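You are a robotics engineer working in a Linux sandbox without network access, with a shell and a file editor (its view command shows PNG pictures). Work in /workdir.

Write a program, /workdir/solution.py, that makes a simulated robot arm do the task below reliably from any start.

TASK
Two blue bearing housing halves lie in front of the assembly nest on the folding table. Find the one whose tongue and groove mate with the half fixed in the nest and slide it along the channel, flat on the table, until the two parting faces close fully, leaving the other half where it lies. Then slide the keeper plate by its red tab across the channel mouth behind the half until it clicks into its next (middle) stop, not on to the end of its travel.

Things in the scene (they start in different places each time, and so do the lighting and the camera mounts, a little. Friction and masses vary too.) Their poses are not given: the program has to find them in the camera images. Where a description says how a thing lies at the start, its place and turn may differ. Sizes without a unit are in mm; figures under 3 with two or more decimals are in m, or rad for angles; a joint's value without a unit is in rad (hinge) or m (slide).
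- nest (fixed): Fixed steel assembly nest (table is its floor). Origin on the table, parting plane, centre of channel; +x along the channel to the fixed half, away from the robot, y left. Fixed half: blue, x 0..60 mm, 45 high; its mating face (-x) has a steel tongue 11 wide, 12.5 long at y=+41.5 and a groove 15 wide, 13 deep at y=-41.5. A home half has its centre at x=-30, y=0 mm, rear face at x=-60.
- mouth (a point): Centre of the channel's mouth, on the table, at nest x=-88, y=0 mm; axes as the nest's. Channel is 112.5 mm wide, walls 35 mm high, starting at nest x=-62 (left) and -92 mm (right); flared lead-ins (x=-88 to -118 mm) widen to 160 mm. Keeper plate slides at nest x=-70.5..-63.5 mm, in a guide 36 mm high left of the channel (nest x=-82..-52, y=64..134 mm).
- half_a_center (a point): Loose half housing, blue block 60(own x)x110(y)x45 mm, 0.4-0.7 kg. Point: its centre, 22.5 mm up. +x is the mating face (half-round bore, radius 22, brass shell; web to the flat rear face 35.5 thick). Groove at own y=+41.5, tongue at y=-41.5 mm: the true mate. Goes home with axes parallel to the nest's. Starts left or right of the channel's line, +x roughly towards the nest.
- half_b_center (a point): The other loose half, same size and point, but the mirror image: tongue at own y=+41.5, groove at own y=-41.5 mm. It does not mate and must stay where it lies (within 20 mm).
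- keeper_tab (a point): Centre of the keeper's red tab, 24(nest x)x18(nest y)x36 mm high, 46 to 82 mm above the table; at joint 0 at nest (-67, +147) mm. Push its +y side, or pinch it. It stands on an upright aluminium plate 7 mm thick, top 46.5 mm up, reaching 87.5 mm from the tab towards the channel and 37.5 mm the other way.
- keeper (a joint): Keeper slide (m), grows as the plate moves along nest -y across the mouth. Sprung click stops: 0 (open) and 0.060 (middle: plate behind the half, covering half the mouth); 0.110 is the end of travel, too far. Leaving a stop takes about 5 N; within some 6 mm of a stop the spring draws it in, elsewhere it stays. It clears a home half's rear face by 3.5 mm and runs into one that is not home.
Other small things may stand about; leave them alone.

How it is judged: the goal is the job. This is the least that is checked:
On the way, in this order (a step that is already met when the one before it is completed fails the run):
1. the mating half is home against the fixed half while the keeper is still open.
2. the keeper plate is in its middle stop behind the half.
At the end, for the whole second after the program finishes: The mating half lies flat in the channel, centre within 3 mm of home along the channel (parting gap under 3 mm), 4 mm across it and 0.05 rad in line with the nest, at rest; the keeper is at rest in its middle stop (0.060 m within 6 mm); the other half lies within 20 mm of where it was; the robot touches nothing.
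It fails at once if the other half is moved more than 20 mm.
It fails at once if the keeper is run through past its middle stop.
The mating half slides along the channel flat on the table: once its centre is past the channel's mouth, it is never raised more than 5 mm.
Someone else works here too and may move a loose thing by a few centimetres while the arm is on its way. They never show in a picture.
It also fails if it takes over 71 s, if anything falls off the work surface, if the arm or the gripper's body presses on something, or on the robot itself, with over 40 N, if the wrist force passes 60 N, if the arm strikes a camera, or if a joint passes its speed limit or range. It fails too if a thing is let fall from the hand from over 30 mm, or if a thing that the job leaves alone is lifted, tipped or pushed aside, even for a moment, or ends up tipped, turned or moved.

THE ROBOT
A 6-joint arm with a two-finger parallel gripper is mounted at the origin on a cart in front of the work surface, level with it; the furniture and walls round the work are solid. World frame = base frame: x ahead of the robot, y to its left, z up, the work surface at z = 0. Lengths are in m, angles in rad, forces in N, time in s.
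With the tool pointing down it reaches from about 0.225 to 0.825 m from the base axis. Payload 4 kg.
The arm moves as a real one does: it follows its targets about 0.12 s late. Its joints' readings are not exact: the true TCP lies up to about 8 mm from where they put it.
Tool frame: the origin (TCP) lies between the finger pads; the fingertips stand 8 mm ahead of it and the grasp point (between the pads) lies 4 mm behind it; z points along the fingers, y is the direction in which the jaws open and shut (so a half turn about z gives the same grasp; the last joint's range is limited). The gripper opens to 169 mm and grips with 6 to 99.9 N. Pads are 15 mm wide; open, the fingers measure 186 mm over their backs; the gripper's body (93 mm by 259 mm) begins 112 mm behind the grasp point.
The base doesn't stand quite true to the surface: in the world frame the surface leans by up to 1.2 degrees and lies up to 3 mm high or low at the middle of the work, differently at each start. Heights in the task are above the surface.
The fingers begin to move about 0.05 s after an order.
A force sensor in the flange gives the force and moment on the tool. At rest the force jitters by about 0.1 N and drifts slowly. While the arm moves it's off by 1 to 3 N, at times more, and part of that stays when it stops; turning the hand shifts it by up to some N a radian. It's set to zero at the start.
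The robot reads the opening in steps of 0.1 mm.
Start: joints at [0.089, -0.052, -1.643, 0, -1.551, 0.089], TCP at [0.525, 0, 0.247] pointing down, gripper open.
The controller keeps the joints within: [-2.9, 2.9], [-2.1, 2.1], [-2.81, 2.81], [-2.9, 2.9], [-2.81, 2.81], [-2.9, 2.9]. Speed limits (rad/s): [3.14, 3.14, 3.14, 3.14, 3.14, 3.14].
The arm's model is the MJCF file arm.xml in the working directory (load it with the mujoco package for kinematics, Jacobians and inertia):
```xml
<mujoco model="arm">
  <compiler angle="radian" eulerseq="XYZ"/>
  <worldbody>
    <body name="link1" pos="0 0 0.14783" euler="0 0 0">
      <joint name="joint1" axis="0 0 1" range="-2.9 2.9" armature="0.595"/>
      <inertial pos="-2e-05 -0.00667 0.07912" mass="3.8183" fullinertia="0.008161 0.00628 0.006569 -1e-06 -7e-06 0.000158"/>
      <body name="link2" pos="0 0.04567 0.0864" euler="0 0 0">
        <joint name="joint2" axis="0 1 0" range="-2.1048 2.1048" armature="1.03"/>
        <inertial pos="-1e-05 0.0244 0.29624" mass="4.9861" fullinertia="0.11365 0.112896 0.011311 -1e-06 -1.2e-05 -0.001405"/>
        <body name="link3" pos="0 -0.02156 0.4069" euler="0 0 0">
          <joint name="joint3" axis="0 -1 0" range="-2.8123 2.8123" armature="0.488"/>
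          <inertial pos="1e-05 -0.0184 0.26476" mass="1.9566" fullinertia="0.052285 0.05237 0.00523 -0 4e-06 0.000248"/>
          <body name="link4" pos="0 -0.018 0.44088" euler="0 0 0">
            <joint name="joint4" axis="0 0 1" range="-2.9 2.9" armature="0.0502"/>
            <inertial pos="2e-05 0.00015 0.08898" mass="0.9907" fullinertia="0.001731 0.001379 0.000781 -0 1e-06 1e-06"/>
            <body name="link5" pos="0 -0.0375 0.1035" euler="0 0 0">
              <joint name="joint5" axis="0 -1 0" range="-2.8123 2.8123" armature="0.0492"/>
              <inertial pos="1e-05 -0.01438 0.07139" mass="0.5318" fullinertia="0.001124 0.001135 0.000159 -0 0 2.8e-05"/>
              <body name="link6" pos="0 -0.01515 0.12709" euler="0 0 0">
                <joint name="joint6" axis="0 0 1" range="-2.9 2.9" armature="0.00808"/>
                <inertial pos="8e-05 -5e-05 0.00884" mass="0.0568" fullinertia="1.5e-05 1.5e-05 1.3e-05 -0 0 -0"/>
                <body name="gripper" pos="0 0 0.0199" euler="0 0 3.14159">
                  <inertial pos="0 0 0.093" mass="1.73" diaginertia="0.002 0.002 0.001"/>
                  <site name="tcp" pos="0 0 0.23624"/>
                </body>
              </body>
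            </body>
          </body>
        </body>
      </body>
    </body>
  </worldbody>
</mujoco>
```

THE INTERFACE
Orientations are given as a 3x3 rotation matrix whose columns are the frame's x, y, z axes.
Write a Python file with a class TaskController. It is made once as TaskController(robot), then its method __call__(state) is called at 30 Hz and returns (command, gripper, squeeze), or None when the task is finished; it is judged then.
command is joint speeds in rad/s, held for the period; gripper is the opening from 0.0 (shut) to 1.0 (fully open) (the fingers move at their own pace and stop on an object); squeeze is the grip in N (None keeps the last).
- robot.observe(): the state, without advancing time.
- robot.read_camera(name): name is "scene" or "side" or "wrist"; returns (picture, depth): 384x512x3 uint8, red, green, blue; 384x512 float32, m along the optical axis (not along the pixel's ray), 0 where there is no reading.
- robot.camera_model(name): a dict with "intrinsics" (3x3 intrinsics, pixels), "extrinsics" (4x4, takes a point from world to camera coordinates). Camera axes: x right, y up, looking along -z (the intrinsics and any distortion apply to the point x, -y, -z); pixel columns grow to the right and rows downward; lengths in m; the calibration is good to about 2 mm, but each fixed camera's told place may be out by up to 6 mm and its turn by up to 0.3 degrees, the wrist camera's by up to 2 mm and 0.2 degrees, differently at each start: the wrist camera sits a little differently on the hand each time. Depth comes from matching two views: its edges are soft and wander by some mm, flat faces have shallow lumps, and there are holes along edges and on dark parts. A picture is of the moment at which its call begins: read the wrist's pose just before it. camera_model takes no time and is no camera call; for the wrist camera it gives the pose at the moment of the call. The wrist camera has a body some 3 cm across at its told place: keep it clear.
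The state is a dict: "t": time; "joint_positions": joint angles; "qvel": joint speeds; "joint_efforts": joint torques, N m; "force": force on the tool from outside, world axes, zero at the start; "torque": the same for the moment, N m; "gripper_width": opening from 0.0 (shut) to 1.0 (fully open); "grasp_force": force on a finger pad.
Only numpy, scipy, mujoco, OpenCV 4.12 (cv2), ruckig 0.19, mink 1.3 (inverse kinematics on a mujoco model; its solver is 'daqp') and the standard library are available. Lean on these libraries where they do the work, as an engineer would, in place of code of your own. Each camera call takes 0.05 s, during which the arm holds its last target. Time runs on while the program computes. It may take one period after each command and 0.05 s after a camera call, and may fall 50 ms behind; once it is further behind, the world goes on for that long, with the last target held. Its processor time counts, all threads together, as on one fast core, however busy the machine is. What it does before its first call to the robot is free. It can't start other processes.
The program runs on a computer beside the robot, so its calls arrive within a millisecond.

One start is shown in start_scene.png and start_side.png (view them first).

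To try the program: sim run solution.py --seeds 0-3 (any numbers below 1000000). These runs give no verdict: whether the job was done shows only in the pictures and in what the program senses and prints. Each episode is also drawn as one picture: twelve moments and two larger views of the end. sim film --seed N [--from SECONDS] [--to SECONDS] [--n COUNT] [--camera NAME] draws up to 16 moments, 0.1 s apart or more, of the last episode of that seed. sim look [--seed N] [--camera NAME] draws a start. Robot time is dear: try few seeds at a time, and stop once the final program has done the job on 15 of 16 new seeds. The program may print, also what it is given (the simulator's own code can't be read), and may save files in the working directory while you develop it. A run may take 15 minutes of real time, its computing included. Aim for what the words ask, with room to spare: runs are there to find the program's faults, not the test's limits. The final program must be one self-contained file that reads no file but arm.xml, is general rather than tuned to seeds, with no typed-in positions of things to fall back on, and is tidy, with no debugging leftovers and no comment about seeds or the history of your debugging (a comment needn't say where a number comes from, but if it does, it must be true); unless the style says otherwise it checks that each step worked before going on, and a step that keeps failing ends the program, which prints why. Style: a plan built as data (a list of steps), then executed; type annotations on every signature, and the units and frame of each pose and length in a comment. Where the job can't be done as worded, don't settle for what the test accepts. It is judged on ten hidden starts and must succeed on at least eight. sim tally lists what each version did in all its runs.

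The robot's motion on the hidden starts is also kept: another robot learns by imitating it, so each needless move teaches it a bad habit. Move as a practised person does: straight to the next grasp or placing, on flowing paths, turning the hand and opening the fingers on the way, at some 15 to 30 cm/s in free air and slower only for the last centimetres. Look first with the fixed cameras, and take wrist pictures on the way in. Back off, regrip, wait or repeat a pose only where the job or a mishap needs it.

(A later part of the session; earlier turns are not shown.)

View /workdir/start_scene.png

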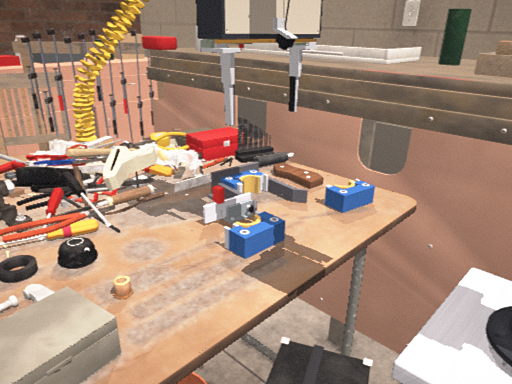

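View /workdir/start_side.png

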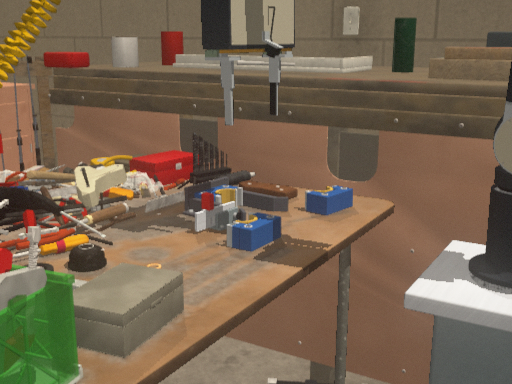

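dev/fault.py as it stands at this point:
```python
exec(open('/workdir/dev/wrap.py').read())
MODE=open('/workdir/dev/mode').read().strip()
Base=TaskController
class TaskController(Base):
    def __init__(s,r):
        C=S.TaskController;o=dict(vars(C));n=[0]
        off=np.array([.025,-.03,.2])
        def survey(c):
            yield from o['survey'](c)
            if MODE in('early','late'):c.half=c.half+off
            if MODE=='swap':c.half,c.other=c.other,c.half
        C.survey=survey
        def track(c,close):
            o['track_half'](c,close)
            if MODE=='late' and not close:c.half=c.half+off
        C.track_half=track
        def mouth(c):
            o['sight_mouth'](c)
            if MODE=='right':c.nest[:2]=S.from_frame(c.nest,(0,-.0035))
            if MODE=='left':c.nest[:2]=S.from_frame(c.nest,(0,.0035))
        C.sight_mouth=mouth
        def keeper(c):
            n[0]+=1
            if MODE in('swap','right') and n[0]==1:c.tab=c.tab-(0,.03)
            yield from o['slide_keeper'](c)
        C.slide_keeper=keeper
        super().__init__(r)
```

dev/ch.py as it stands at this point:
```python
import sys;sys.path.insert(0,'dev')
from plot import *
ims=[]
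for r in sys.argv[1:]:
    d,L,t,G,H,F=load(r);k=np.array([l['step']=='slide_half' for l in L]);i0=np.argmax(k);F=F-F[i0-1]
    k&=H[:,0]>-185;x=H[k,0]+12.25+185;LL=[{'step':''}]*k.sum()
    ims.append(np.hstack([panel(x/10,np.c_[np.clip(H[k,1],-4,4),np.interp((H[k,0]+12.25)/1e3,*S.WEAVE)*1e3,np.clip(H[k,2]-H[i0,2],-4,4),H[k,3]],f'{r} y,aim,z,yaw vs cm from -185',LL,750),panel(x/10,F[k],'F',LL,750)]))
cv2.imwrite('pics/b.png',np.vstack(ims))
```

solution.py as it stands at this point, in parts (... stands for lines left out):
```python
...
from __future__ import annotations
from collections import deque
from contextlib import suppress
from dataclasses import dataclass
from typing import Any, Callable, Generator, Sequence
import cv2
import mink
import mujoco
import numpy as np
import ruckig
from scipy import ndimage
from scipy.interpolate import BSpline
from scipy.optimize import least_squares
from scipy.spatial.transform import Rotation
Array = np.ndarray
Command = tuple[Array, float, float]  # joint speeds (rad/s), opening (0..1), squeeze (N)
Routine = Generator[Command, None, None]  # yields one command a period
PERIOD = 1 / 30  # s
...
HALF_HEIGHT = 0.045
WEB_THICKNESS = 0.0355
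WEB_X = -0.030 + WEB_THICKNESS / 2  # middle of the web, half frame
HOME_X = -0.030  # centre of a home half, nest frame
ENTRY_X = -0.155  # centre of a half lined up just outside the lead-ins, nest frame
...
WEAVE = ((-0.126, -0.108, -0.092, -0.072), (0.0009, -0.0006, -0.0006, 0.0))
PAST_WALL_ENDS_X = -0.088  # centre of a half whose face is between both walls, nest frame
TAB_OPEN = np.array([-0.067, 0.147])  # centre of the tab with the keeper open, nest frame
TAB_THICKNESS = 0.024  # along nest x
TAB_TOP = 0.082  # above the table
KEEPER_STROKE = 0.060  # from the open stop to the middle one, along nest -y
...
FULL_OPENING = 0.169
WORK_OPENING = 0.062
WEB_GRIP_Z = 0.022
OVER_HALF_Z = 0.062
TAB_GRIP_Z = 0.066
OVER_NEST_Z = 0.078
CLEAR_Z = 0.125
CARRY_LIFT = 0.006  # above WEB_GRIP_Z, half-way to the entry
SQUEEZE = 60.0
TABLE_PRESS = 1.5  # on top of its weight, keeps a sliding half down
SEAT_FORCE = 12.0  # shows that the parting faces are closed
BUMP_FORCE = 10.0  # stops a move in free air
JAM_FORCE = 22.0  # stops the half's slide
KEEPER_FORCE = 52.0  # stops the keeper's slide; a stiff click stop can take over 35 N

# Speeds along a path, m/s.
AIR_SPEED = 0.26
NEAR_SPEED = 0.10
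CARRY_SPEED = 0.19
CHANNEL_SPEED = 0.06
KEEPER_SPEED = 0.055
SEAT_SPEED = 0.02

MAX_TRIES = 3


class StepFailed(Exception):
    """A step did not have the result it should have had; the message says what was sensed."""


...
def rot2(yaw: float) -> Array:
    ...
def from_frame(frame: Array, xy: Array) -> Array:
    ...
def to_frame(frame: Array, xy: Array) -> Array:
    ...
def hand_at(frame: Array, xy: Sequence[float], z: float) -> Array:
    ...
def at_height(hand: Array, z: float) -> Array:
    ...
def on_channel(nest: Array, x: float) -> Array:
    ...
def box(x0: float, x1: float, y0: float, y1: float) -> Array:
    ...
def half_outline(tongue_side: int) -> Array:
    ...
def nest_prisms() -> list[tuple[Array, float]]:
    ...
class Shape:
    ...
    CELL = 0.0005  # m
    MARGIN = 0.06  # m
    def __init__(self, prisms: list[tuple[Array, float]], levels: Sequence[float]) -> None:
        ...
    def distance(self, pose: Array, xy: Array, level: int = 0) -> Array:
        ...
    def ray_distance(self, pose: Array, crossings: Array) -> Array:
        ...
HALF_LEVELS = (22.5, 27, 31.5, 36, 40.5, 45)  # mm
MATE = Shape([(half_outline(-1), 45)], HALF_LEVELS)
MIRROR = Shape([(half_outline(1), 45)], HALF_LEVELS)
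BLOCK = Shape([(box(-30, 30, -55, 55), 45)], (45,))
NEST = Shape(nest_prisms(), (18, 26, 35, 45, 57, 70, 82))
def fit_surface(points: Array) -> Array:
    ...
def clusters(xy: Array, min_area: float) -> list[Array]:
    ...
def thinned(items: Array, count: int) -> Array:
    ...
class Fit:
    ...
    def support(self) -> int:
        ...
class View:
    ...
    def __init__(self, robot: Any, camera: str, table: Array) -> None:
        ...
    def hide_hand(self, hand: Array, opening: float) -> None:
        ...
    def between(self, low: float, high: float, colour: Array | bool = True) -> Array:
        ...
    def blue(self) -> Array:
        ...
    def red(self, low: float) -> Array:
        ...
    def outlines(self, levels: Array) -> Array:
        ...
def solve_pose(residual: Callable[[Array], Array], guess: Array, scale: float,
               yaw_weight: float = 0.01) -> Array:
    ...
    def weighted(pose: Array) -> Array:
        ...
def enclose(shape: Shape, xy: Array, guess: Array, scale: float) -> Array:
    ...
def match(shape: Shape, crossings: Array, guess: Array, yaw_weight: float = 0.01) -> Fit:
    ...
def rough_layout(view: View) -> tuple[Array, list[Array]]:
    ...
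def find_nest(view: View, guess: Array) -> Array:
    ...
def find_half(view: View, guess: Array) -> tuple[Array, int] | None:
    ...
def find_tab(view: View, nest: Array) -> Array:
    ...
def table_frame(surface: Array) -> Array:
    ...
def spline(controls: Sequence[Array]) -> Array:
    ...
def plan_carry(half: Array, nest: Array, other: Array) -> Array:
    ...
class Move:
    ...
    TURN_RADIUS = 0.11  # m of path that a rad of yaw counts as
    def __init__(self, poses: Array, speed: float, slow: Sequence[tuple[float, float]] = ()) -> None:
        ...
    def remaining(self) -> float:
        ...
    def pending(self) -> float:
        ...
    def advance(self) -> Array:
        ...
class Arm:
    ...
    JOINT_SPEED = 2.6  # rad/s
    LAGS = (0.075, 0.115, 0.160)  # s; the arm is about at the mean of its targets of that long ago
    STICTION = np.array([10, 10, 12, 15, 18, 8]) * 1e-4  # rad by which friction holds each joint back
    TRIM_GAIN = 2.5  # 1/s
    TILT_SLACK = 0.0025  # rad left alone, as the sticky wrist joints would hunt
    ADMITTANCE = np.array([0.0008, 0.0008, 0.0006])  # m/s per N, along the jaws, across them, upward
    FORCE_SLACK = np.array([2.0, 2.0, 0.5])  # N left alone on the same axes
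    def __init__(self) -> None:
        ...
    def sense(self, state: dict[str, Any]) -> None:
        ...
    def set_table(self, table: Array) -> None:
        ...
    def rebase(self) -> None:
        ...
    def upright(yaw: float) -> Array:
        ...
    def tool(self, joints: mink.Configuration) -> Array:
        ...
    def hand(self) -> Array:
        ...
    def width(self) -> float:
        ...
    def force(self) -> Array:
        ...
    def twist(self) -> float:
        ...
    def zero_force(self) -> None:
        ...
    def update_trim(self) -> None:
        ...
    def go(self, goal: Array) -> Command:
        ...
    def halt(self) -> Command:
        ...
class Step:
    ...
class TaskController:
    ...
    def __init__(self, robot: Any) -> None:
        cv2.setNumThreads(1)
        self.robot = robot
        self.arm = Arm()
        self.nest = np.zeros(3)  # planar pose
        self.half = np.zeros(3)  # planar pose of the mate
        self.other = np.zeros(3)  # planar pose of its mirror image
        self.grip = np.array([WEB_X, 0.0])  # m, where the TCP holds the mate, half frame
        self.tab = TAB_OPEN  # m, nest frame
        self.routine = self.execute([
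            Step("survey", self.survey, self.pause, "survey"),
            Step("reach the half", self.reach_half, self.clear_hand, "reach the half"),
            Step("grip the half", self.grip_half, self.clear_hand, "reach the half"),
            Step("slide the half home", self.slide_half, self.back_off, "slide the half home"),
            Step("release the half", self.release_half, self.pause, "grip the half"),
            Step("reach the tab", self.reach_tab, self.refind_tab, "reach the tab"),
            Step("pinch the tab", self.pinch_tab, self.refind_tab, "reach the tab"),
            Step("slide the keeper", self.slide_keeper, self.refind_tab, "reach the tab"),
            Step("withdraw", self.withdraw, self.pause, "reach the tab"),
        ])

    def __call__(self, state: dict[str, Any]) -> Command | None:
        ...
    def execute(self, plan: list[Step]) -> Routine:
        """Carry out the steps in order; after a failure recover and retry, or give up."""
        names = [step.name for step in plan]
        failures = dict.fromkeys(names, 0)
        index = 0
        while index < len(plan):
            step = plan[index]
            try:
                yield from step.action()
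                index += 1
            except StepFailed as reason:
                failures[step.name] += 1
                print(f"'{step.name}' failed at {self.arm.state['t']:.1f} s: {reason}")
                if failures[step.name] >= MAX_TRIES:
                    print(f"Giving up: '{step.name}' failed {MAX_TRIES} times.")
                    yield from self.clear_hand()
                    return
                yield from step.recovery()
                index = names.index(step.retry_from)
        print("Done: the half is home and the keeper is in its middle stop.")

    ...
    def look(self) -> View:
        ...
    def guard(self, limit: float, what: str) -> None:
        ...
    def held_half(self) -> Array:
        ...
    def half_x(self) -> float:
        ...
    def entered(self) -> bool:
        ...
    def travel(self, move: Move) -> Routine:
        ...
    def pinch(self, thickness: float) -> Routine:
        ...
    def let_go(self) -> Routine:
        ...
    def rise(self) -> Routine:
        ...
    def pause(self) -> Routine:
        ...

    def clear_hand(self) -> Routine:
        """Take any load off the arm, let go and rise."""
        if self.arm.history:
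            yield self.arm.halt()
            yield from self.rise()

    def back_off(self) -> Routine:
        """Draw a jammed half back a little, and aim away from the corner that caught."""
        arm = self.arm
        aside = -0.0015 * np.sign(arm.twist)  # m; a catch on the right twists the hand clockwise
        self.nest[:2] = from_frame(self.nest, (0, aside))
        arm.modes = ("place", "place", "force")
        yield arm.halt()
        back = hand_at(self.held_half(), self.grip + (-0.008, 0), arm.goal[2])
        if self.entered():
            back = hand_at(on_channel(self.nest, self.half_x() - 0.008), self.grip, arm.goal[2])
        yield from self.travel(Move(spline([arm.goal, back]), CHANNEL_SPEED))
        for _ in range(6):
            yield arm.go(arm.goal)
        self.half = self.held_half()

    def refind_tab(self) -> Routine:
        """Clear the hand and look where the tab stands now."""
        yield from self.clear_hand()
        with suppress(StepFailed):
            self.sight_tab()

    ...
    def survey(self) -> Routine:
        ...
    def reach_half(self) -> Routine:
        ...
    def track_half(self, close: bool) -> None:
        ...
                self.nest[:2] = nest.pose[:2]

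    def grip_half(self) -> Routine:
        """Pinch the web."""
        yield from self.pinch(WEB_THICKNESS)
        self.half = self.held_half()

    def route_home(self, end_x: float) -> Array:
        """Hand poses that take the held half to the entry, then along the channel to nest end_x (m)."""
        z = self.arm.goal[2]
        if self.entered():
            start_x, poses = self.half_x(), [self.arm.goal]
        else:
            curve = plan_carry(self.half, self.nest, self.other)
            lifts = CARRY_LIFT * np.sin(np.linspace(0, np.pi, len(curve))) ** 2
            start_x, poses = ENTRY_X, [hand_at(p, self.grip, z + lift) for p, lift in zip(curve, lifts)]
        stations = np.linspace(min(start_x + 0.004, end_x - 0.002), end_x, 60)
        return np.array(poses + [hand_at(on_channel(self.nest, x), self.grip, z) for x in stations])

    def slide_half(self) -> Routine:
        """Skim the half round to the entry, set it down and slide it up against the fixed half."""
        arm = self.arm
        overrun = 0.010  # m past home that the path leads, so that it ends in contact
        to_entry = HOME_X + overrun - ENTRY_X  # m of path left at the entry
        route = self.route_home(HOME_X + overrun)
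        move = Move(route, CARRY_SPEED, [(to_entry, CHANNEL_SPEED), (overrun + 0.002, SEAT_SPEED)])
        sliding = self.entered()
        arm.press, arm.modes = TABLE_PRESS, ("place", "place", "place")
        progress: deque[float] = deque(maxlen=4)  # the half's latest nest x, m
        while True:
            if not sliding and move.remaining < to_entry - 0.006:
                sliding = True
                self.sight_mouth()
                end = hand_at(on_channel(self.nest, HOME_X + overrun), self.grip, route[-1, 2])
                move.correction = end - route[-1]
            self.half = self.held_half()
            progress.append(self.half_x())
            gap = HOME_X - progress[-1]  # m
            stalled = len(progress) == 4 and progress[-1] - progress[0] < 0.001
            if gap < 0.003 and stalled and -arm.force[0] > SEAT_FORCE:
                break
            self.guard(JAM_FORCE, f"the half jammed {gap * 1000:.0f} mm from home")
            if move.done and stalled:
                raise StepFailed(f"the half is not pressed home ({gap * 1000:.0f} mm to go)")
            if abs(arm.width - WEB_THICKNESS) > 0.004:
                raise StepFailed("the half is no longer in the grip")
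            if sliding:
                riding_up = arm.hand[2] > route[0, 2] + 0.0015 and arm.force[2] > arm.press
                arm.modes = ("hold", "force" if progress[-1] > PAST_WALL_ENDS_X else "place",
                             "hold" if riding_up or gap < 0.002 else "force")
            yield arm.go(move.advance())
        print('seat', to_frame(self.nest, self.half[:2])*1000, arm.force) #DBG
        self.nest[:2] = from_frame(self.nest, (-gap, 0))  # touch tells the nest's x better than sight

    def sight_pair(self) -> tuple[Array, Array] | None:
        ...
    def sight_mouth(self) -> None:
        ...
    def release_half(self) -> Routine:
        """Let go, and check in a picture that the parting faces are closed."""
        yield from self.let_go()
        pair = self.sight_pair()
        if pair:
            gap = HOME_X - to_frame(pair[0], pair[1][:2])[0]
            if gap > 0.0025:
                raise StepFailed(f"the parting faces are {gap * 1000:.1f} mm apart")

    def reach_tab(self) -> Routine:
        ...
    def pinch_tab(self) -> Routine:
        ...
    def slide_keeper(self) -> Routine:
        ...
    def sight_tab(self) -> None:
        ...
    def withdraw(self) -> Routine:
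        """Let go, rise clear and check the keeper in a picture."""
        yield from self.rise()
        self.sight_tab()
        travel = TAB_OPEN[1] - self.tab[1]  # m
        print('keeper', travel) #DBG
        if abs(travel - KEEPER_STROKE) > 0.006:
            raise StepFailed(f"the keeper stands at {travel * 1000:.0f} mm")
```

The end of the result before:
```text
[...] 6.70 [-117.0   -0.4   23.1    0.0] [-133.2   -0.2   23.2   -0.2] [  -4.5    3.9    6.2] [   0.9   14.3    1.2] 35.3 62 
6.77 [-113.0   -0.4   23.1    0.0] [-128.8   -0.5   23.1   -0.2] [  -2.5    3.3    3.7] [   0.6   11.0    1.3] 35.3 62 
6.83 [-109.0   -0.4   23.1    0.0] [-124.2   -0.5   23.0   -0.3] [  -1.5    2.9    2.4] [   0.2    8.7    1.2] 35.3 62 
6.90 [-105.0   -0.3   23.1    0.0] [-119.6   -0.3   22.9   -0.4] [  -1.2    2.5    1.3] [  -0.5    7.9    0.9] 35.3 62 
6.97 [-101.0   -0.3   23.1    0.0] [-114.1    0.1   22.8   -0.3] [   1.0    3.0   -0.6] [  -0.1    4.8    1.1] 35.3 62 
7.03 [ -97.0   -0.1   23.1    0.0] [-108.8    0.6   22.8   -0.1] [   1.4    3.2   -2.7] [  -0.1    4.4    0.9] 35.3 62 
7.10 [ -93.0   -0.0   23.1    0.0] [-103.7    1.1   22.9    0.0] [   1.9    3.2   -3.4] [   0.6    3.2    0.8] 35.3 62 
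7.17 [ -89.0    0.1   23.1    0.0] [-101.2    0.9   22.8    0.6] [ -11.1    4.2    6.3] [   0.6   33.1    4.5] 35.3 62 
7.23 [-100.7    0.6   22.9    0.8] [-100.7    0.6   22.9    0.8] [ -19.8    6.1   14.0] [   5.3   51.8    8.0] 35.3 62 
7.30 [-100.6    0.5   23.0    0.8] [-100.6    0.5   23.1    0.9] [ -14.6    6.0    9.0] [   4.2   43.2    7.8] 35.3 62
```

```bash
cd /workdir; python - <<'E'
exec(open('dev/ed.py').read())
rep("MAX_TRIES = 3","MAX_TRIES = 4")
rep("TABLE_PRESS = 1.5","TABLE_PRESS = 1.0")
rep("JAM_FORCE = 22.0","JAM_FORCE = 25.0")
rep("CARRY_LIFT = 0.006  # above WEB_GRIP_Z, half-way to the entry\n","CARRY_LIFT = 0.006  # of the half, half-way to the entry\nRESTART_LIFT = 0.0015  # of the half for a retry; pushed from rest on the table, it tends to dig in\n")
rep("self.slide_half, self.back_off,","self.slide_half, self.aim_aside,")
rep("        self.tab = TAB_OPEN  #","        self.grip_z = WEB_GRIP_Z  # m, height of the TCP when the held mate rests on the table\n        self.tab = TAB_OPEN  #")
rep("        self.half = self.held_half()\n\n    def route_home","        self.half, self.grip_z = self.held_half(), self.arm.hand[2]\n\n    def route_home")
between("    def back_off","    def refind_tab",'''    def aim_aside(self) -> Routine:
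        """Unload a jammed half, and shift the aim away from the corner that caught."""
        arm = self.arm
        if self.entered():
            # Only the left wall begins this far in; a catch on the left also twists the hand.
            caught_left = self.half_x() > PAST_WALL_ENDS_X - 0.017 or arm.twist > 0.25
            self.nest[:2] = from_frame(self.nest, (0, -0.002 if caught_left else 0.002))
        arm.modes = ("place", "place", "place")
        yield arm.halt()

''')
between("    def route_home","    def slide_half",'''    def draw_back(self) -> Routine:
        """Ease a half that is already in the channel back a little, for a new run-up."""
        arm = self.arm
        z = self.grip_z + RESTART_LIFT
        back = hand_at(on_channel(self.nest, self.half_x() - 0.012), self.grip, z)
        yield from self.travel(Move(spline([arm.goal, at_height(arm.goal, z), back]), CHANNEL_SPEED))
        for _ in range(8):
            yield arm.go(back)
        self.half = self.held_half()

    def route_home(self, end_x: float) -> Array:
        """Hand poses that take the held half to the entry, then along the channel to nest end_x (m)."""
        if self.entered():
            start_x, z, poses = self.half_x(), self.arm.goal[2], [self.arm.goal]
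        else:
            start_x, z = ENTRY_X, self.grip_z
            curve = plan_carry(self.half, self.nest, self.other)
            lifts = CARRY_LIFT * np.sin(np.linspace(0, np.pi, len(curve))) ** 2
            poses = [hand_at(pose, self.grip, z + lift) for pose, lift in zip(curve, lifts)]
        stations = np.linspace(start_x + 0.004, end_x, 60)
        return np.array(poses + [hand_at(on_channel(self.nest, x), self.grip, z) for x in stations])

''')
between("        overrun = 0.010","            self.half = self.held_half()\n            progress",'''        overrun = 0.010  # m past home that the path leads, so that it ends in contact
        to_entry = HOME_X + overrun - ENTRY_X  # m of path left at the entry
        arm.press, arm.modes = TABLE_PRESS, ("place", "place", "place")
        if self.entered():
            yield from self.draw_back()
        route = self.route_home(HOME_X + overrun)
        move = Move(route, CARRY_SPEED, [(to_entry, CHANNEL_SPEED), (overrun + 0.002, SEAT_SPEED)])
        lined_up = self.entered()
        set_down_x = self.half_x() + 0.004 if lined_up else -np.inf  # m, nest frame
        progress: deque[float] = deque(maxlen=4)  # the half's latest nest x, m
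        while True:
            if not lined_up and move.remaining < to_entry - 0.006:
                lined_up = True
                self.sight_mouth()
                end = hand_at(on_channel(self.nest, HOME_X + overrun), self.grip, route[-1, 2])
                move.correction = end - route[-1]
''')
rep("            if sliding:\n                riding_up = arm.hand[2] > route[0, 2] + 0.0015","            if lined_up and progress[-1] > set_down_x:\n                riding_up = arm.hand[2] > self.grip_z + RESTART_LIFT")
save()
E
i=7; for m in right left; do echo $m > dev/mode; echo "== $m"; sim run dev/fault.py --seeds $((i+8)) | grep -v -e drawn -e ' run$'; i=$((i+1)); done; python dev/ch.py 26 27
```

View /workdir/pics/b.png

```text
== right
seed 15: ran (15.2 s)
  peaks (forces smoothed over 0.04 s; joint_speed as a share of its limit): {'wrist_N': 33.7, 'joint_speed': 0.34}
  printed:
    track [ -1.8411   0.9744 -11.5005] 145
    track [-0.5637 -0.1387  2.0157] 103
    nest [-2.0905  1.0418] 494 577
    pair [-1.8679 -0.6005] 683 684 [-2.4258  0.5817] 678 678 [-153.128     1.5155]
    'slide the half home' failed at 4.7 s: the half jammed 91 mm from home (31 N)
    seat [-29.7921  -0.3451] [-12.0077   1.894    5.9259]
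    pair [-1.7693  1.0459] 1534 2326 [-6.997   0.2077] 554 691 [-30.3169  -0.8029]
    keeper 0.029246628577678152
    'withdraw' failed at 10.8 s: the keeper stands at 29 mm
    keeper 0.05810794438435549
    Done: the half is home and the keeper is in its middle stop.
    other moved [-0.7624  1.3633] 692 710 start [-178.088  156.104] [-197.2582 -163.6859]
    log 26
== left
seed 16: ran (13.88 s)
  peaks (forces smoothed over 0.04 s; joint_speed as a share of its limit): {'wrist_N': 31.39, 'joint_speed': 0.6}
  printed:
    track [-0.7268  0.7287 -0.6802] 128
    track [-0.3455  0.0773  4.5917] 103
    nest [-0.0545  0.2001] 366 425
    pair [-2.1169 -0.2653] 702 702 [-0.3454 -0.0919] 670 670 [-149.4833    0.6062]
    'slide the half home' failed at 4.7 s: the half jammed 86 mm from home (28 N)
    'slide the half home' failed at 6.3 s: the half jammed 58 mm from home (29 N)
    seat [-29.2089   0.559 ] [-13.1273  -0.37     7.0814]
    pair [-0.4309  0.3634] 1535 2535 [-5.834   0.5203] 293 438 [-29.9805   0.4775]
    keeper 0.059471049969221396
    Done: the half is home and the keeper is in its middle stop.
    other moved [0.6125 3.0454] 512 476 start [-189.6638  164.2701] [-194.2145 -156.6295]
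    log 27
```

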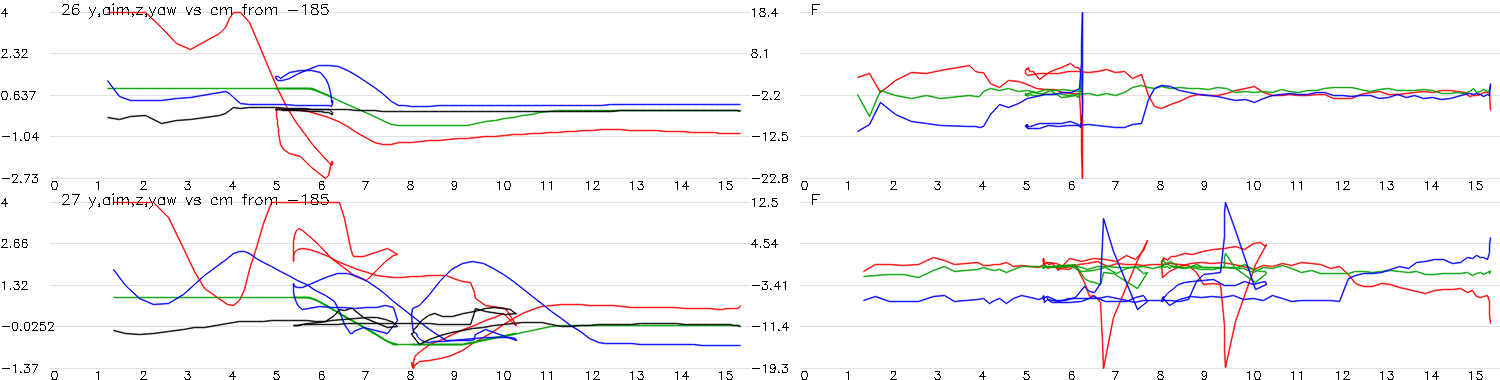

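```bash
cd /workdir; cp solution.py dev/solution_dbg.py; sed -i '/#DBG/d' solution.py; python - <<'E'
exec(open('dev/ed.py').read())
rep('''                raise StepFailed(f"the parting faces are {gap * 1000:.1f} mm apart")
''','''                raise StepFailed(f"the parting faces are {gap * 1000:.1f} mm apart")
            print(f"The half is home; the wrist camera puts the gap at {gap * 1000:.1f} mm.")
''')
rep('''            raise StepFailed(f"the keeper stands at {travel * 1000:.0f} mm")
''','''            raise StepFailed(f"the keeper stands at {travel * 1000:.0f} mm")
        print(f"The keeper is in its middle stop; the wrist camera puts it at {travel * 1000:.1f} mm.")
''')
rep('print("Done: the half is home and the keeper is in its middle stop.")','print("Done.")')
save()
E
cat -n solution.py; awk 'length>110' solution.py
```

```text
     1	"""Slide the mating bearing half home in the nest, then close the keeper behind it.
     2	
     3	The hand pinches the half by its web (one finger in the bore, one on the rear face), so that no
     4	finger comes near the channel's walls, and keeps the same turn to pinch the keeper's tab.
     5	
     6	Units are m, rad, s and N throughout. Frames:
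     7	  world  the robot's base frame.
     8	  table  the world frame tilted and lifted onto the measured surface: z is the height above it.
     9	  nest   on the table, in the parting plane; +x along the channel to the fixed half, y left.
    10	  half   on the table, under a loose half's centre; +x out of its mating face.
    11	A planar pose is (x, y, yaw) of a nest or half frame. A hand pose is (x, y, z, yaw) of the TCP,
    12	fingers square to the table; yaw is the direction in which the jaws close. Both are in the table
    13	frame unless a comment says otherwise.
    14	"""
    15	from __future__ import annotations
    16	
    17	from collections import deque
    18	from contextlib import suppress
    19	from dataclasses import dataclass
    20	from typing import Any, Callable, Generator, Sequence
    21	
    22	import cv2
    23	import mink
    24	import mujoco
    25	import numpy as np
    26	import ruckig
    27	from scipy import ndimage
    28	from scipy.interpolate import BSpline
    29	from scipy.optimize import least_squares
    30	from scipy.spatial.transform import Rotation
    31	
    32	Array = np.ndarray
    33	Command = tuple[Array, float, float]  # joint speeds (rad/s), opening (0..1), squeeze (N)
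    34	Routine = Generator[Command, None, None]  # yields one command a period
    35	
    36	PERIOD = 1 / 30  # s
    37	
    38	# The parts, m.
    39	HALF_HEIGHT = 0.045
    40	WEB_THICKNESS = 0.0355
    41	WEB_X = -0.030 + WEB_THICKNESS / 2  # middle of the web, half frame
    42	HOME_X = -0.030  # centre of a home half, nest frame
    43	ENTRY_X = -0.155  # centre of a half lined up just outside the lead-ins, nest frame
    44	# A corner can catch on the square front end of either wall, so the half keeps a little left as it
    45	# meets the right wall, and a little right as it meets the left one: its centre's nest x, then y.
    46	WEAVE = ((-0.126, -0.108, -0.092, -0.072), (0.0009, -0.0006, -0.0006, 0.0))
    47	PAST_WALL_ENDS_X = -0.088  # centre of a half whose face is between both walls, nest frame
    48	TAB_OPEN = np.array([-0.067, 0.147])  # centre of the tab with the keeper open, nest frame
    49	TAB_THICKNESS = 0.024  # along nest x
    50	TAB_TOP = 0.082  # above the table
    51	KEEPER_STROKE = 0.060  # from the open stop to the middle one, along nest -y
    52	
    53	# The hand: openings and TCP heights above the table in m, forces in N.
    54	FULL_OPENING = 0.169
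    55	WORK_OPENING = 0.062
    56	WEB_GRIP_Z = 0.022
    57	OVER_HALF_Z = 0.062
    58	TAB_GRIP_Z = 0.066
    59	OVER_NEST_Z = 0.078
    60	CLEAR_Z = 0.125
    61	CARRY_LIFT = 0.006  # of the half, half-way to the entry
    62	RESTART_LIFT = 0.0015  # of the half for a retry; pushed from rest on the table, it tends to dig in
    63	SQUEEZE = 60.0
    64	TABLE_PRESS = 1.0  # on top of its weight, keeps a sliding half down
    65	SEAT_FORCE = 12.0  # shows that the parting faces are closed
    66	BUMP_FORCE = 10.0  # stops a move in free air
    67	JAM_FORCE = 25.0  # stops the half's slide
    68	KEEPER_FORCE = 52.0  # stops the keeper's slide; a stiff click stop can take over 35 N
    69	
    70	# Speeds along a path, m/s.
    71	AIR_SPEED = 0.26
    72	NEAR_SPEED = 0.10
    73	CARRY_SPEED = 0.19
    74	CHANNEL_SPEED = 0.06
    75	KEEPER_SPEED = 0.055
    76	SEAT_SPEED = 0.02
    77	
    78	MAX_TRIES = 4
    79	
    80	
    81	class StepFailed(Exception):
    82	    """A step did not have the result it should have had; the message says what was sensed."""
    83	
    84	
    85	# ---------------------------------------------------------------------------------- geometry
    86	
    87	def rot2(yaw: float) -> Array:
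    88	    """The 2x2 matrix of a turn by yaw (rad)."""
    89	    return np.array([[np.cos(yaw), -np.sin(yaw)], [np.sin(yaw), np.cos(yaw)]])
    90	
    91	
    92	def from_frame(frame: Array, xy: Array) -> Array:
    93	    """Points (..., 2) given in the frame at a planar pose, in that pose's parent frame (m)."""
    94	    return np.asarray(xy) @ rot2(frame[2]).T + frame[:2]
    95	
    96	
    97	def to_frame(frame: Array, xy: Array) -> Array:
    98	    """The inverse of from_frame."""
    99	    return (np.asarray(xy) - frame[:2]) @ rot2(frame[2])
   100	
   101	
   102	def hand_at(frame: Array, xy: Sequence[float], z: float) -> Array:
   103	    """The hand pose at xy of a nest or half frame and height z (m), jaws closing along its x."""
   104	    return np.r_[from_frame(frame, xy), z, frame[2]]
   105	
   106	
   107	def at_height(hand: Array, z: float) -> Array:
   108	    """The hand pose straight above or below another, at height z (m)."""
   109	    return np.r_[hand[:2], z, hand[3]]
   110	
   111	
   112	def on_channel(nest: Array, x: float) -> Array:
   113	    """The planar pose in which a half should pass through nest x (m) on its way home."""
   114	    return np.r_[from_frame(nest, (x, np.interp(x, *WEAVE))), nest[2]]
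   115	
   116	
   117	def box(x0: float, x1: float, y0: float, y1: float) -> Array:
   118	    """The corners of a rectangle, in the unit of its arguments."""
   119	    return np.array([[x0, y0], [x1, y0], [x1, y1], [x0, y1]])
   120	
   121	
   122	def half_outline(tongue_side: int) -> Array:
   123	    """A half seen from above (mm, half frame), with its tongue on the +y (1) or -y (-1) side."""
   124	    angles = np.linspace(0, np.pi, 13)
   125	    bore = np.c_[27.5 - 22 * np.sin(angles), 22 * np.cos(angles)]
   126	    tongue = [(-30, 55), (30, 55), (30, 47), (38, 47), (42.5, 43.5), (42.5, 39.5), (38, 36),
   127	              (30, 36), (30, 28), (27.5, 28)]
   128	    groove = [(27.5, -28), (30, -28), (30, -34), (17, -34), (17, -49), (30, -49), (30, -55),
   129	              (-30, -55)]
   130	    return np.vstack([tongue, bore, groove]) * [1, tongue_side]
   131	
   132	
   133	def nest_prisms() -> list[tuple[Array, float]]:
   134	    """The nest with its keeper open, as (outline, height) pairs (mm, nest frame)."""
   135	    lead_in = np.array([(-87.5, 57.2), (-117.5, 79.7), (-113.5, 85.2), (-83.5, 62.7)])
   136	    return [
   137	        (half_outline(1) * [-1, 1] + [30, 0], 45),  # fixed half
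   138	        (box(60, 72, -77, 77), 45),  # back stop
   139	        (box(-62, 60, 56.25, 69.5), 35),  # left wall
   140	        (box(-92, 60, -69.5, -56.25), 35),  # right wall
   141	        (lead_in, 35),
   142	        (lead_in * [1, -1], 35),
   143	        (box(-82, -52, 64, 134), 36),  # keeper guide
   144	        (box(-92, -82, 72, 82), 26),  # click-stop plunger
   145	        (box(-99, -92, 69, 85), 26),  # its knob
   146	        (box(-70.5, -63.5, 59.5, 184.5), 46.5),  # keeper plate
   147	        (box(-79, -55, 138, 156), 82),  # tab
   148	    ]
   149	
   150	
   151	class Shape:
   152	    """A solid made of upright prisms, kept as signed distance maps of level slices."""
   153	
   154	    CELL = 0.0005  # m
   155	    MARGIN = 0.06  # m
   156	
   157	    def __init__(self, prisms: list[tuple[Array, float]], levels: Sequence[float]) -> None:
   158	        """Prisms and the slices' heights (rising) are in mm, in the shape's own frame."""
   159	        corners = np.vstack([outline for outline, _ in prisms]) / 1000
   160	        self.levels = np.array(levels) / 1000  # m above the table
   161	        self.origin = corners.min(0) - self.MARGIN  # m, own frame
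   162	        size = np.ceil((np.ptp(corners, axis=0) + 2 * self.MARGIN) / self.CELL).astype(int)
   163	        self.maps = []
   164	        for level in levels:
   165	            solid = np.zeros(size, np.uint8)
   166	            for outline, height in prisms:
   167	                if height >= level:
   168	                    cells = (outline / 1000 - self.origin)[:, ::-1] / self.CELL
   169	                    cv2.fillPoly(solid, [np.round(cells * 16).astype(np.int32)], 1, shift=4)
   170	            outside = cv2.distanceTransform(1 - solid, cv2.DIST_L2, cv2.DIST_MASK_PRECISE)
   171	            inside = cv2.distanceTransform(solid, cv2.DIST_L2, cv2.DIST_MASK_PRECISE)
   172	            self.maps.append((outside - np.maximum(inside - 1, 0)).astype(float) * self.CELL)
   173	
   174	    def distance(self, pose: Array, xy: Array, level: int = 0) -> Array:
   175	        """Signed distance (m) of points (n, 2) from a slice of the shape placed at pose."""
   176	        cells = (to_frame(pose, xy) - self.origin) / self.CELL
   177	        return ndimage.map_coordinates(self.maps[level], cells.T, order=1, mode="nearest")
   178	
   179	    def ray_distance(self, pose: Array, crossings: Array) -> Array:
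   180	        """How far (m) rays miss the shape, given where they cross its levels (levels, n, 2)."""
   181	        return np.min([self.distance(pose, xy, i) for i, xy in enumerate(crossings)], axis=0)
   182	
   183	
   184	HALF_LEVELS = (22.5, 27, 31.5, 36, 40.5, 45)  # mm
   185	MATE = Shape([(half_outline(-1), 45)], HALF_LEVELS)
   186	MIRROR = Shape([(half_outline(1), 45)], HALF_LEVELS)
   187	BLOCK = Shape([(box(-30, 30, -55, 55), 45)], (45,))
   188	NEST = Shape(nest_prisms(), (18, 26, 35, 45, 57, 70, 82))
   189	
   190	
   191	# ------------------------------------------------------------------------------------ vision
   192	
   193	def fit_surface(points: Array) -> Array:
   194	    """Coefficients (a, b, c) of the work surface z = a x + b y + c among points (n, 3; m)."""
   195	    points = points[(np.abs(points[:, 2]) < 0.025) & (np.hypot(*points[:, :2].T) < 0.825)]
   196	    if len(points) < 200:
   197	        raise StepFailed("too little of the table is in view")
   198	    rows = np.c_[points[:, :2], np.ones(len(points))]
   199	    plane = np.array([0.0, 0.0, np.median(points[:, 2])])
   200	    for band in (0.012, 0.006, 0.003, 0.002):  # m
   201	        near = np.abs(rows @ plane - points[:, 2]) < band
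   202	        plane = np.linalg.lstsq(rows[near], points[near, 2], rcond=None)[0]
   203	    return plane
   204	
   205	
   206	def clusters(xy: Array, min_area: float) -> list[Array]:
   207	    """Split points (n, 2; m) into connected patches of min_area (m^2) or more, largest first."""
   208	    if not len(xy):
   209	        return []
   210	    cell = 0.006  # m
   211	    index = tuple(((xy - xy.min(0)) / cell).astype(int).T)
   212	    grid = np.zeros([i.max() + 1 for i in index], bool)
   213	    grid[index] = True
   214	    labels, _ = ndimage.label(ndimage.binary_dilation(grid))
   215	    areas = np.bincount(labels[grid]) * cell ** 2
   216	    return [xy[labels[index] == k] for k in np.argsort(-areas) if areas[k] >= min_area]
   217	
   218	
   219	def thinned(items: Array, count: int) -> Array:
   220	    """About count of the items, evenly picked."""
   221	    return items[::max(1, len(items) // count)]
   222	
   223	
   224	@dataclass(frozen=True)
   225	class Fit:
   226	    """A shape matched to the outlines in a picture."""
   227	
   228	    pose: Array  # planar pose, table frame
   229	    misses: Array  # m, by which each nearby outline pixel misses the shape's own outline
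   230	
   231	    @property
   232	    def support(self) -> int:
   233	        """The number of outline pixels that agree with the shape."""
   234	        return int(np.sum(np.abs(self.misses) < 0.002))
   235	
   236	
   237	class View:
   238	    """One colour and depth picture as points in the table frame (m)."""
   239	
   240	    def __init__(self, robot: Any, camera: str, table: Array) -> None:
   241	        """table: 4x4 pose of the table frame in the world."""
   242	        model = robot.camera_model(camera)
   243	        picture, depth = robot.read_camera(camera)
   244	        k = model["intrinsics"]
   245	        pose = np.linalg.inv(model["extrinsics"] @ table).astype(np.float32)
   246	        rows, cols = np.indices(depth.shape, np.float32)
   247	        rays = np.dstack([(cols - float(k[0, 2])) / float(k[0, 0]),
   248	                          (float(k[1, 2]) - rows) / float(k[1, 1]), -np.ones_like(rows)])
   249	        self.eye = pose[:3, 3]
   250	        self.rays = cv2.transform(rays, pose[:3, :3])
   251	        depth = np.where(depth > 0, depth, cv2.medianBlur(depth, 5))
   252	        self.valid = depth > 0
   253	        self.points = self.rays * depth[..., None] + self.eye
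   254	        self.surface = fit_surface(self.points[::6, ::6][self.valid[::6, ::6]])
   255	        a, b, c = self.surface.astype(np.float32)
   256	        self.height = self.points[..., 2] - a * self.points[..., 0] - b * self.points[..., 1] - c
   257	        self.hsv = cv2.cvtColor(picture, cv2.COLOR_RGB2HSV)
   258	
   259	    def hide_hand(self, hand: Array, opening: float) -> None:
   260	        """Leave out the gripper at a hand pose and opening (m), and the blur round it."""
   261	        tall = self.valid & (self.height > hand[2] - 0.014)
   262	        along, across = np.abs(to_frame(hand[[0, 1, 3]], self.points[tall][:, :2])).T
   263	        hidden = ~self.valid | (self.height > TAB_TOP + 0.010)
   264	        hidden[tall] |= (across < 0.013) & (np.abs(along - opening / 2 - 0.005) < 0.010)
   265	        hidden = cv2.morphologyEx(hidden.astype(np.uint8), cv2.MORPH_OPEN, np.ones((3, 3)))
   266	        self.valid &= cv2.dilate(hidden, np.ones((13, 13))) == 0
   267	
   268	    def between(self, low: float, high: float, colour: Array | bool = True) -> Array:
   269	        """The xy (m) of the pixels of a colour mask that lie between two heights (m)."""
   270	        return self.points[self.valid & colour & (self.height > low) & (self.height < high)][:, :2]
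   271	
   272	    def blue(self) -> Array:
   273	        """The xy (m) of what is blue and about as high as a half's upper part."""
   274	        colour = cv2.inRange(self.hsv, (98, 65, 20), (122, 255, 255)) > 0
   275	        return self.between(0.025, HALF_HEIGHT + 0.010, colour)
   276	
   277	    def red(self, low: float) -> Array:
   278	        """The xy (m) of what is red, from the height low (m) to that of the tab."""
   279	        colour = (self.hsv[..., 1] > 120) & ((self.hsv[..., 0] < 8) | (self.hsv[..., 0] > 171))
   280	        return self.between(low, TAB_TOP + 0.008, colour)
   281	
   282	    def outlines(self, levels: Array) -> Array:
   283	        """Where the rays that graze things above levels[0] cross each level: (levels, n, 2), m."""
   284	        raised = (self.height > levels[0]).astype(np.uint8)
   285	        cross = cv2.getStructuringElement(cv2.MORPH_CROSS, (3, 3))
   286	        edge = cv2.morphologyEx(raised, cv2.MORPH_GRADIENT, cross) > 0
   287	        rays = self.rays[edge & (cv2.erode(self.valid.astype(np.uint8), cross) > 0)]
< truncated lines 288-726 >
...    arm.zero_force()
   727	            yield arm.go(arm.goal)
   728	            if arm.state["grasp_force"] > 0.6 * SQUEEZE and previous - arm.width < 0.0005:
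   729	                break
   730	            previous = arm.width
   731	        if abs(arm.width - thickness) > 0.004:
   732	            raise StepFailed(f"the fingers closed to {arm.width * 1000:.1f} mm, not {thickness * 1000:.1f}")
   733	        arm.rebase()
   734	
   735	    def let_go(self) -> Routine:
   736	        """Open the fingers until they are off what they held, easing any push meanwhile."""
   737	        arm = self.arm
   738	        free = min(arm.width + 0.008, WORK_OPENING - 0.002)  # m
   739	        arm.opening = WORK_OPENING
   740	        arm.modes = ("hold", "hold", "hold")
   741	        rest = arm.hand
   742	        for _ in range(30):
   743	            if arm.width >= free:
   744	                break
   745	            yield arm.go((arm.goal + rest) / 2)
   746	        arm.modes = ("place", "place", "place")
   747	
   748	    def rise(self) -> Routine:
   749	        """Let go, and go straight up until the fingers are above everything."""
   750	        yield from self.let_go()
   751	        start = self.arm.goal
   752	        if start[2] < CLEAR_Z - 0.005:
   753	            yield from self.travel(Move(spline([start, at_height(start, CLEAR_Z)]), AIR_SPEED))
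   754	
   755	    # Recoveries.
   756	
   757	    def pause(self) -> Routine:
   758	        """Stand still for a moment."""
   759	        for _ in range(6):
   760	            yield np.zeros(6), self.arm.opening / FULL_OPENING, SQUEEZE
   761	
   762	    def clear_hand(self) -> Routine:
   763	        """Take any load off the arm, let go and rise."""
   764	        if self.arm.history:
   765	            yield self.arm.halt()
   766	            yield from self.rise()
   767	
   768	    def aim_aside(self) -> Routine:
   769	        """Unload a jammed half, and shift the aim away from the corner that caught."""
   770	        arm = self.arm
   771	        if self.entered():
   772	            # Only the left wall begins this far in; a catch on the left also twists the hand.
   773	            caught_left = self.half_x() > PAST_WALL_ENDS_X - 0.017 or arm.twist > 0.25
   774	            self.nest[:2] = from_frame(self.nest, (0, -0.002 if caught_left else 0.002))
   775	        arm.modes = ("place", "place", "place")
   776	        yield arm.halt()
   777	
   778	    def refind_tab(self) -> Routine:
   779	        """Clear the hand and look where the tab stands now."""
   780	        yield from self.clear_hand()
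   781	        with suppress(StepFailed):
   782	            self.sight_tab()
   783	
   784	    # Steps.
   785	
   786	    def survey(self) -> Routine:
   787	        """Find the table, the nest and both halves, and decide which half is the mate."""
   788	        arm = self.arm
   789	        try:
   790	            nest, halves = rough_layout(View(self.robot, "scene", arm.table))
   791	        except StepFailed:
   792	            nest, halves = rough_layout(View(self.robot, "side", arm.table))
   793	        arm.set_table(table_frame(View(self.robot, "wrist", np.eye(4)).surface))
   794	        view = self.look()
   795	        self.nest = find_nest(view, nest)
   796	        (first, first_vote), (second, second_vote) = [find_half(view, h) or (h, 0) for h in halves]
   797	        self.half, self.other = (first, second) if first_vote >= second_vote else (second, first)
   798	        yield arm.go(arm.goal)
   799	
   800	    def reach_half(self) -> Routine:
   801	        """Swing down astride the half's web, following the half in wrist pictures on the way."""
   802	        arm = self.arm
   803	        arm.opening = WORK_OPENING
   804	        self.grip = np.array([WEB_X, 0.0])
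   805	        aim = hand_at(self.half, self.grip, WEB_GRIP_Z)
   806	        controls = [arm.goal, at_height(aim, CLEAR_Z + 0.015), at_height(aim, OVER_NEST_Z), aim]
   807	        move = Move(spline(controls), AIR_SPEED, [(0.055, NEAR_SPEED)])
   808	        looks = [] if self.entered() else [0.150] + [0.058] * 4  # m of path left; later ones are spare
   809	        unsettled = False  # whether the latest close look found the half somewhere new
   810	        arm.zero_force()
   811	        while not move.done:
   812	            if looks and move.remaining < looks[0] and not (unsettled and move.pending > 0.001):
   813	                close = looks.pop(0) < 0.1
   814	                self.track_half(close)
   815	                move.correction = hand_at(self.half, self.grip, WEB_GRIP_Z) - aim
   816	                unsettled = close and move.pending > 0.005
   817	                if unsettled and not looks:
   818	                    raise StepFailed("the half does not stay put")
   819	                if close and not unsettled:
   820	                    looks.clear()
   821	                arm.zero_force()
   822	            move.stop_short = OVER_HALF_Z - WEB_GRIP_Z if unsettled else 0.0
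   823	            if not looks:
   824	                self.guard(BUMP_FORCE, "the fingers met something on the way down")
   825	            yield arm.go(move.advance())
   826	
   827	    def track_half(self, close: bool) -> None:
   828	        """Update the mate's pose from a wrist picture, and check that it is the mate.
   829	
   830	        A close picture must show it, and also refines the nest's place, as the camera's
   831	        errors have turned with the hand since the survey.
   832	        """
   833	        view = self.look()
   834	        found = find_half(view, self.half)
   835	        if found:
   836	            self.half, vote = found
   837	            if vote < -30:
   838	                self.half, self.other = self.other, self.half
   839	                raise StepFailed("from close by, this half is the mirror image")
   840	        if close:
   841	            if not found:
   842	                raise StepFailed("the half is not under the hand")
   843	            nest = match(NEST, view.outlines(NEST.levels), self.nest, yaw_weight=5.0)
   844	            if nest.support > 150:
   845	                self.nest[:2] = nest.pose[:2]
   846	
   847	    def grip_half(self) -> Routine:
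   848	        """Pinch the web."""
   849	        yield from self.pinch(WEB_THICKNESS)
   850	        self.half, self.grip_z = self.held_half(), self.arm.hand[2]
   851	
   852	    def draw_back(self) -> Routine:
   853	        """Ease a half that is already in the channel back a little, for a new run-up."""
   854	        arm = self.arm
   855	        z = self.grip_z + RESTART_LIFT
   856	        back = hand_at(on_channel(self.nest, self.half_x() - 0.012), self.grip, z)
   857	        yield from self.travel(Move(spline([arm.goal, at_height(arm.goal, z), back]), CHANNEL_SPEED))
   858	        for _ in range(8):
   859	            yield arm.go(back)
   860	        self.half = self.held_half()
   861	
   862	    def route_home(self, end_x: float) -> Array:
   863	        """Hand poses that take the held half to the entry, then along the channel to nest end_x (m)."""
   864	        if self.entered():
   865	            start_x, z, poses = self.half_x(), self.arm.goal[2], [self.arm.goal]
   866	        else:
   867	            start_x, z = ENTRY_X, self.grip_z
   868	            curve = plan_carry(self.half, self.nest, self.other)
   869	            lifts = CARRY_LIFT * np.sin(np.linspace(0, np.pi, len(curve))) ** 2
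   870	            poses = [hand_at(pose, self.grip, z + lift) for pose, lift in zip(curve, lifts)]
   871	        stations = np.linspace(start_x + 0.004, end_x, 60)
   872	        return np.array(poses + [hand_at(on_channel(self.nest, x), self.grip, z) for x in stations])
   873	
   874	    def slide_half(self) -> Routine:
   875	        """Skim the half round to the entry, set it down and slide it up against the fixed half."""
   876	        arm = self.arm
   877	        overrun = 0.010  # m past home that the path leads, so that it ends in contact
   878	        to_entry = HOME_X + overrun - ENTRY_X  # m of path left at the entry
   879	        arm.press, arm.modes = TABLE_PRESS, ("place", "place", "place")
   880	        if self.entered():
   881	            yield from self.draw_back()
   882	        route = self.route_home(HOME_X + overrun)
   883	        move = Move(route, CARRY_SPEED, [(to_entry, CHANNEL_SPEED), (overrun + 0.002, SEAT_SPEED)])
   884	        lined_up = self.entered()
   885	        set_down_x = self.half_x() + 0.004 if lined_up else -np.inf  # m, nest frame
   886	        progress: deque[float] = deque(maxlen=4)  # the half's latest nest x, m
   887	        while True:
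   888	            if not lined_up and move.remaining < to_entry - 0.006:
   889	                lined_up = True
   890	                self.sight_mouth()
   891	                end = hand_at(on_channel(self.nest, HOME_X + overrun), self.grip, route[-1, 2])
   892	                move.correction = end - route[-1]
   893	            self.half = self.held_half()
   894	            progress.append(self.half_x())
   895	            gap = HOME_X - progress[-1]  # m
   896	            stalled = len(progress) == 4 and progress[-1] - progress[0] < 0.001
   897	            if gap < 0.003 and stalled and -arm.force[0] > SEAT_FORCE:
   898	                break
   899	            self.guard(JAM_FORCE, f"the half jammed {gap * 1000:.0f} mm from home")
   900	            if move.done and stalled:
   901	                raise StepFailed(f"the half is not pressed home ({gap * 1000:.0f} mm to go)")
   902	            if abs(arm.width - WEB_THICKNESS) > 0.004:
   903	                raise StepFailed("the half is no longer in the grip")
   904	            if lined_up and progress[-1] > set_down_x:
   905	                riding_up = arm.hand[2] > self.grip_z + RESTART_LIFT and arm.force[2] > arm.press
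   906	                arm.modes = ("hold", "force" if progress[-1] > PAST_WALL_ENDS_X else "place",
   907	                             "hold" if riding_up or gap < 0.002 else "force")
   908	            yield arm.go(move.advance())
   909	        self.nest[:2] = from_frame(self.nest, (-gap, 0))  # touch tells the nest's x better than sight
   910	
   911	    def sight_pair(self) -> tuple[Array, Array] | None:
   912	        """Planar poses of the nest and the mate from one wrist picture; None if either is unclear.
   913	
   914	        The camera's own errors cancel between the two. So little of either shows that their
   915	        known yaws are kept.
   916	        """
   917	        view = self.look()
   918	        nest = match(NEST, view.outlines(NEST.levels), self.nest, yaw_weight=5.0)
   919	        half = match(MATE, view.outlines(MATE.levels), self.held_half(), yaw_weight=5.0)
   920	        return (nest.pose, half.pose) if min(nest.support, half.support) > 150 else None
   921	
   922	    def sight_mouth(self) -> None:
   923	        """Correct the nest's pose, and the place of the grip, as the half lines up with the mouth."""
   924	        pair = self.sight_pair()
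   925	        if pair:
   926	            nest, half = pair
   927	            along, across = to_frame(self.held_half(), half[:2])  # m, half frame
   928	            # The pinch centres the web between the jaws, so any offset along them is the camera's.
   929	            self.nest = np.r_[from_frame(nest, (-along, 0)), self.nest[2]]
   930	            self.grip = self.grip - (0, across)
   931	
   932	    def release_half(self) -> Routine:
   933	        """Let go, and check in a picture that the parting faces are closed."""
   934	        yield from self.let_go()
   935	        pair = self.sight_pair()
   936	        if pair:
   937	            gap = HOME_X - to_frame(pair[0], pair[1][:2])[0]
   938	            if gap > 0.0025:
   939	                raise StepFailed(f"the parting faces are {gap * 1000:.1f} mm apart")
   940	            print(f"The half is home; the wrist camera puts the gap at {gap * 1000:.1f} mm.")
   941	
   942	    def reach_tab(self) -> Routine:
   943	        """Lift the fingers over the nest and run them along the keeper to stand astride the tab."""
   944	        arm = self.arm
   945	        start, aim = arm.goal, hand_at(self.nest, self.tab, TAB_GRIP_Z)
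   946	        z = max(start[2], OVER_NEST_Z)
   947	        y = (to_frame(self.nest, start[:2])[1] + 2 * self.tab[1]) / 3  # m, nest frame
   948	        in_line = hand_at(self.nest, (self.tab[0], y), z)
   949	        move = Move(spline([start, at_height(start, z), in_line, aim]), AIR_SPEED)
   950	        arm.zero_force()
   951	        while not move.done:
   952	            self.guard(BUMP_FORCE + 5, "the fingers met something on the way to the tab")
   953	            yield arm.go(move.advance())
   954	
   955	    def pinch_tab(self) -> Routine:
   956	        """Pinch the tab."""
   957	        yield from self.pinch(TAB_THICKNESS)
   958	
   959	    def slide_keeper(self) -> Routine:
   960	        """Carry the tab to the middle stop, the more gently the harder a click holds it back."""
   961	        arm = self.arm
   962	        start = arm.goal
   963	        way = np.r_[rot2(self.nest[2]) @ (0, -1), 0, 0]  # nest -y as a change of hand pose
   964	        stroke = self.tab[1] - TAB_OPEN[1] + KEEPER_STROKE  # m
   965	        arm.press, arm.modes = 0.0, ("force", "hold", "force")
   966	        asked, speed = 0.0, 0.0  # m and m/s along the way
   967	        for _ in range(150):
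   968	            self.guard(KEEPER_FORCE, "the keeper jammed")
   969	            short = stroke - (arm.hand - start) @ way  # m
   970	            if abs(short) < 0.004:  # well within the spring's reach
   971	                return
   972	            pace = np.clip((KEEPER_FORCE - 10 - abs(arm.force[1])) / 27, 0.2, 1.0)
   973	            if (stroke - asked) * short < 0:  # the arm gives, so the goal has to lead past the stop
   974	                pace = min(pace, 0.4)
   975	            speed += (np.sign(short) * pace * KEEPER_SPEED - speed) / 2
   976	            asked += speed * PERIOD
   977	            yield arm.go(start + way * asked)
   978	        raise StepFailed("the keeper did not reach its middle stop")
   979	
   980	    def sight_tab(self) -> None:
   981	        """Update the tab's place along its travel from a wrist picture."""
   982	        self.tab = np.array([TAB_OPEN[0], find_tab(self.look(), self.nest)[1]])
   983	
   984	    def withdraw(self) -> Routine:
   985	        """Let go, rise clear and check the keeper in a picture."""
   986	        yield from self.rise()
   987	        self.sight_tab()
   988	        travel = TAB_OPEN[1] - self.tab[1]  # m
   989	        if abs(travel - KEEPER_STROKE) > 0.006:
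   990	            raise StepFailed(f"the keeper stands at {travel * 1000:.0f} mm")
   991	        print(f"The keeper is in its middle stop; the wrist camera puts it at {travel * 1000:.1f} mm.")
```

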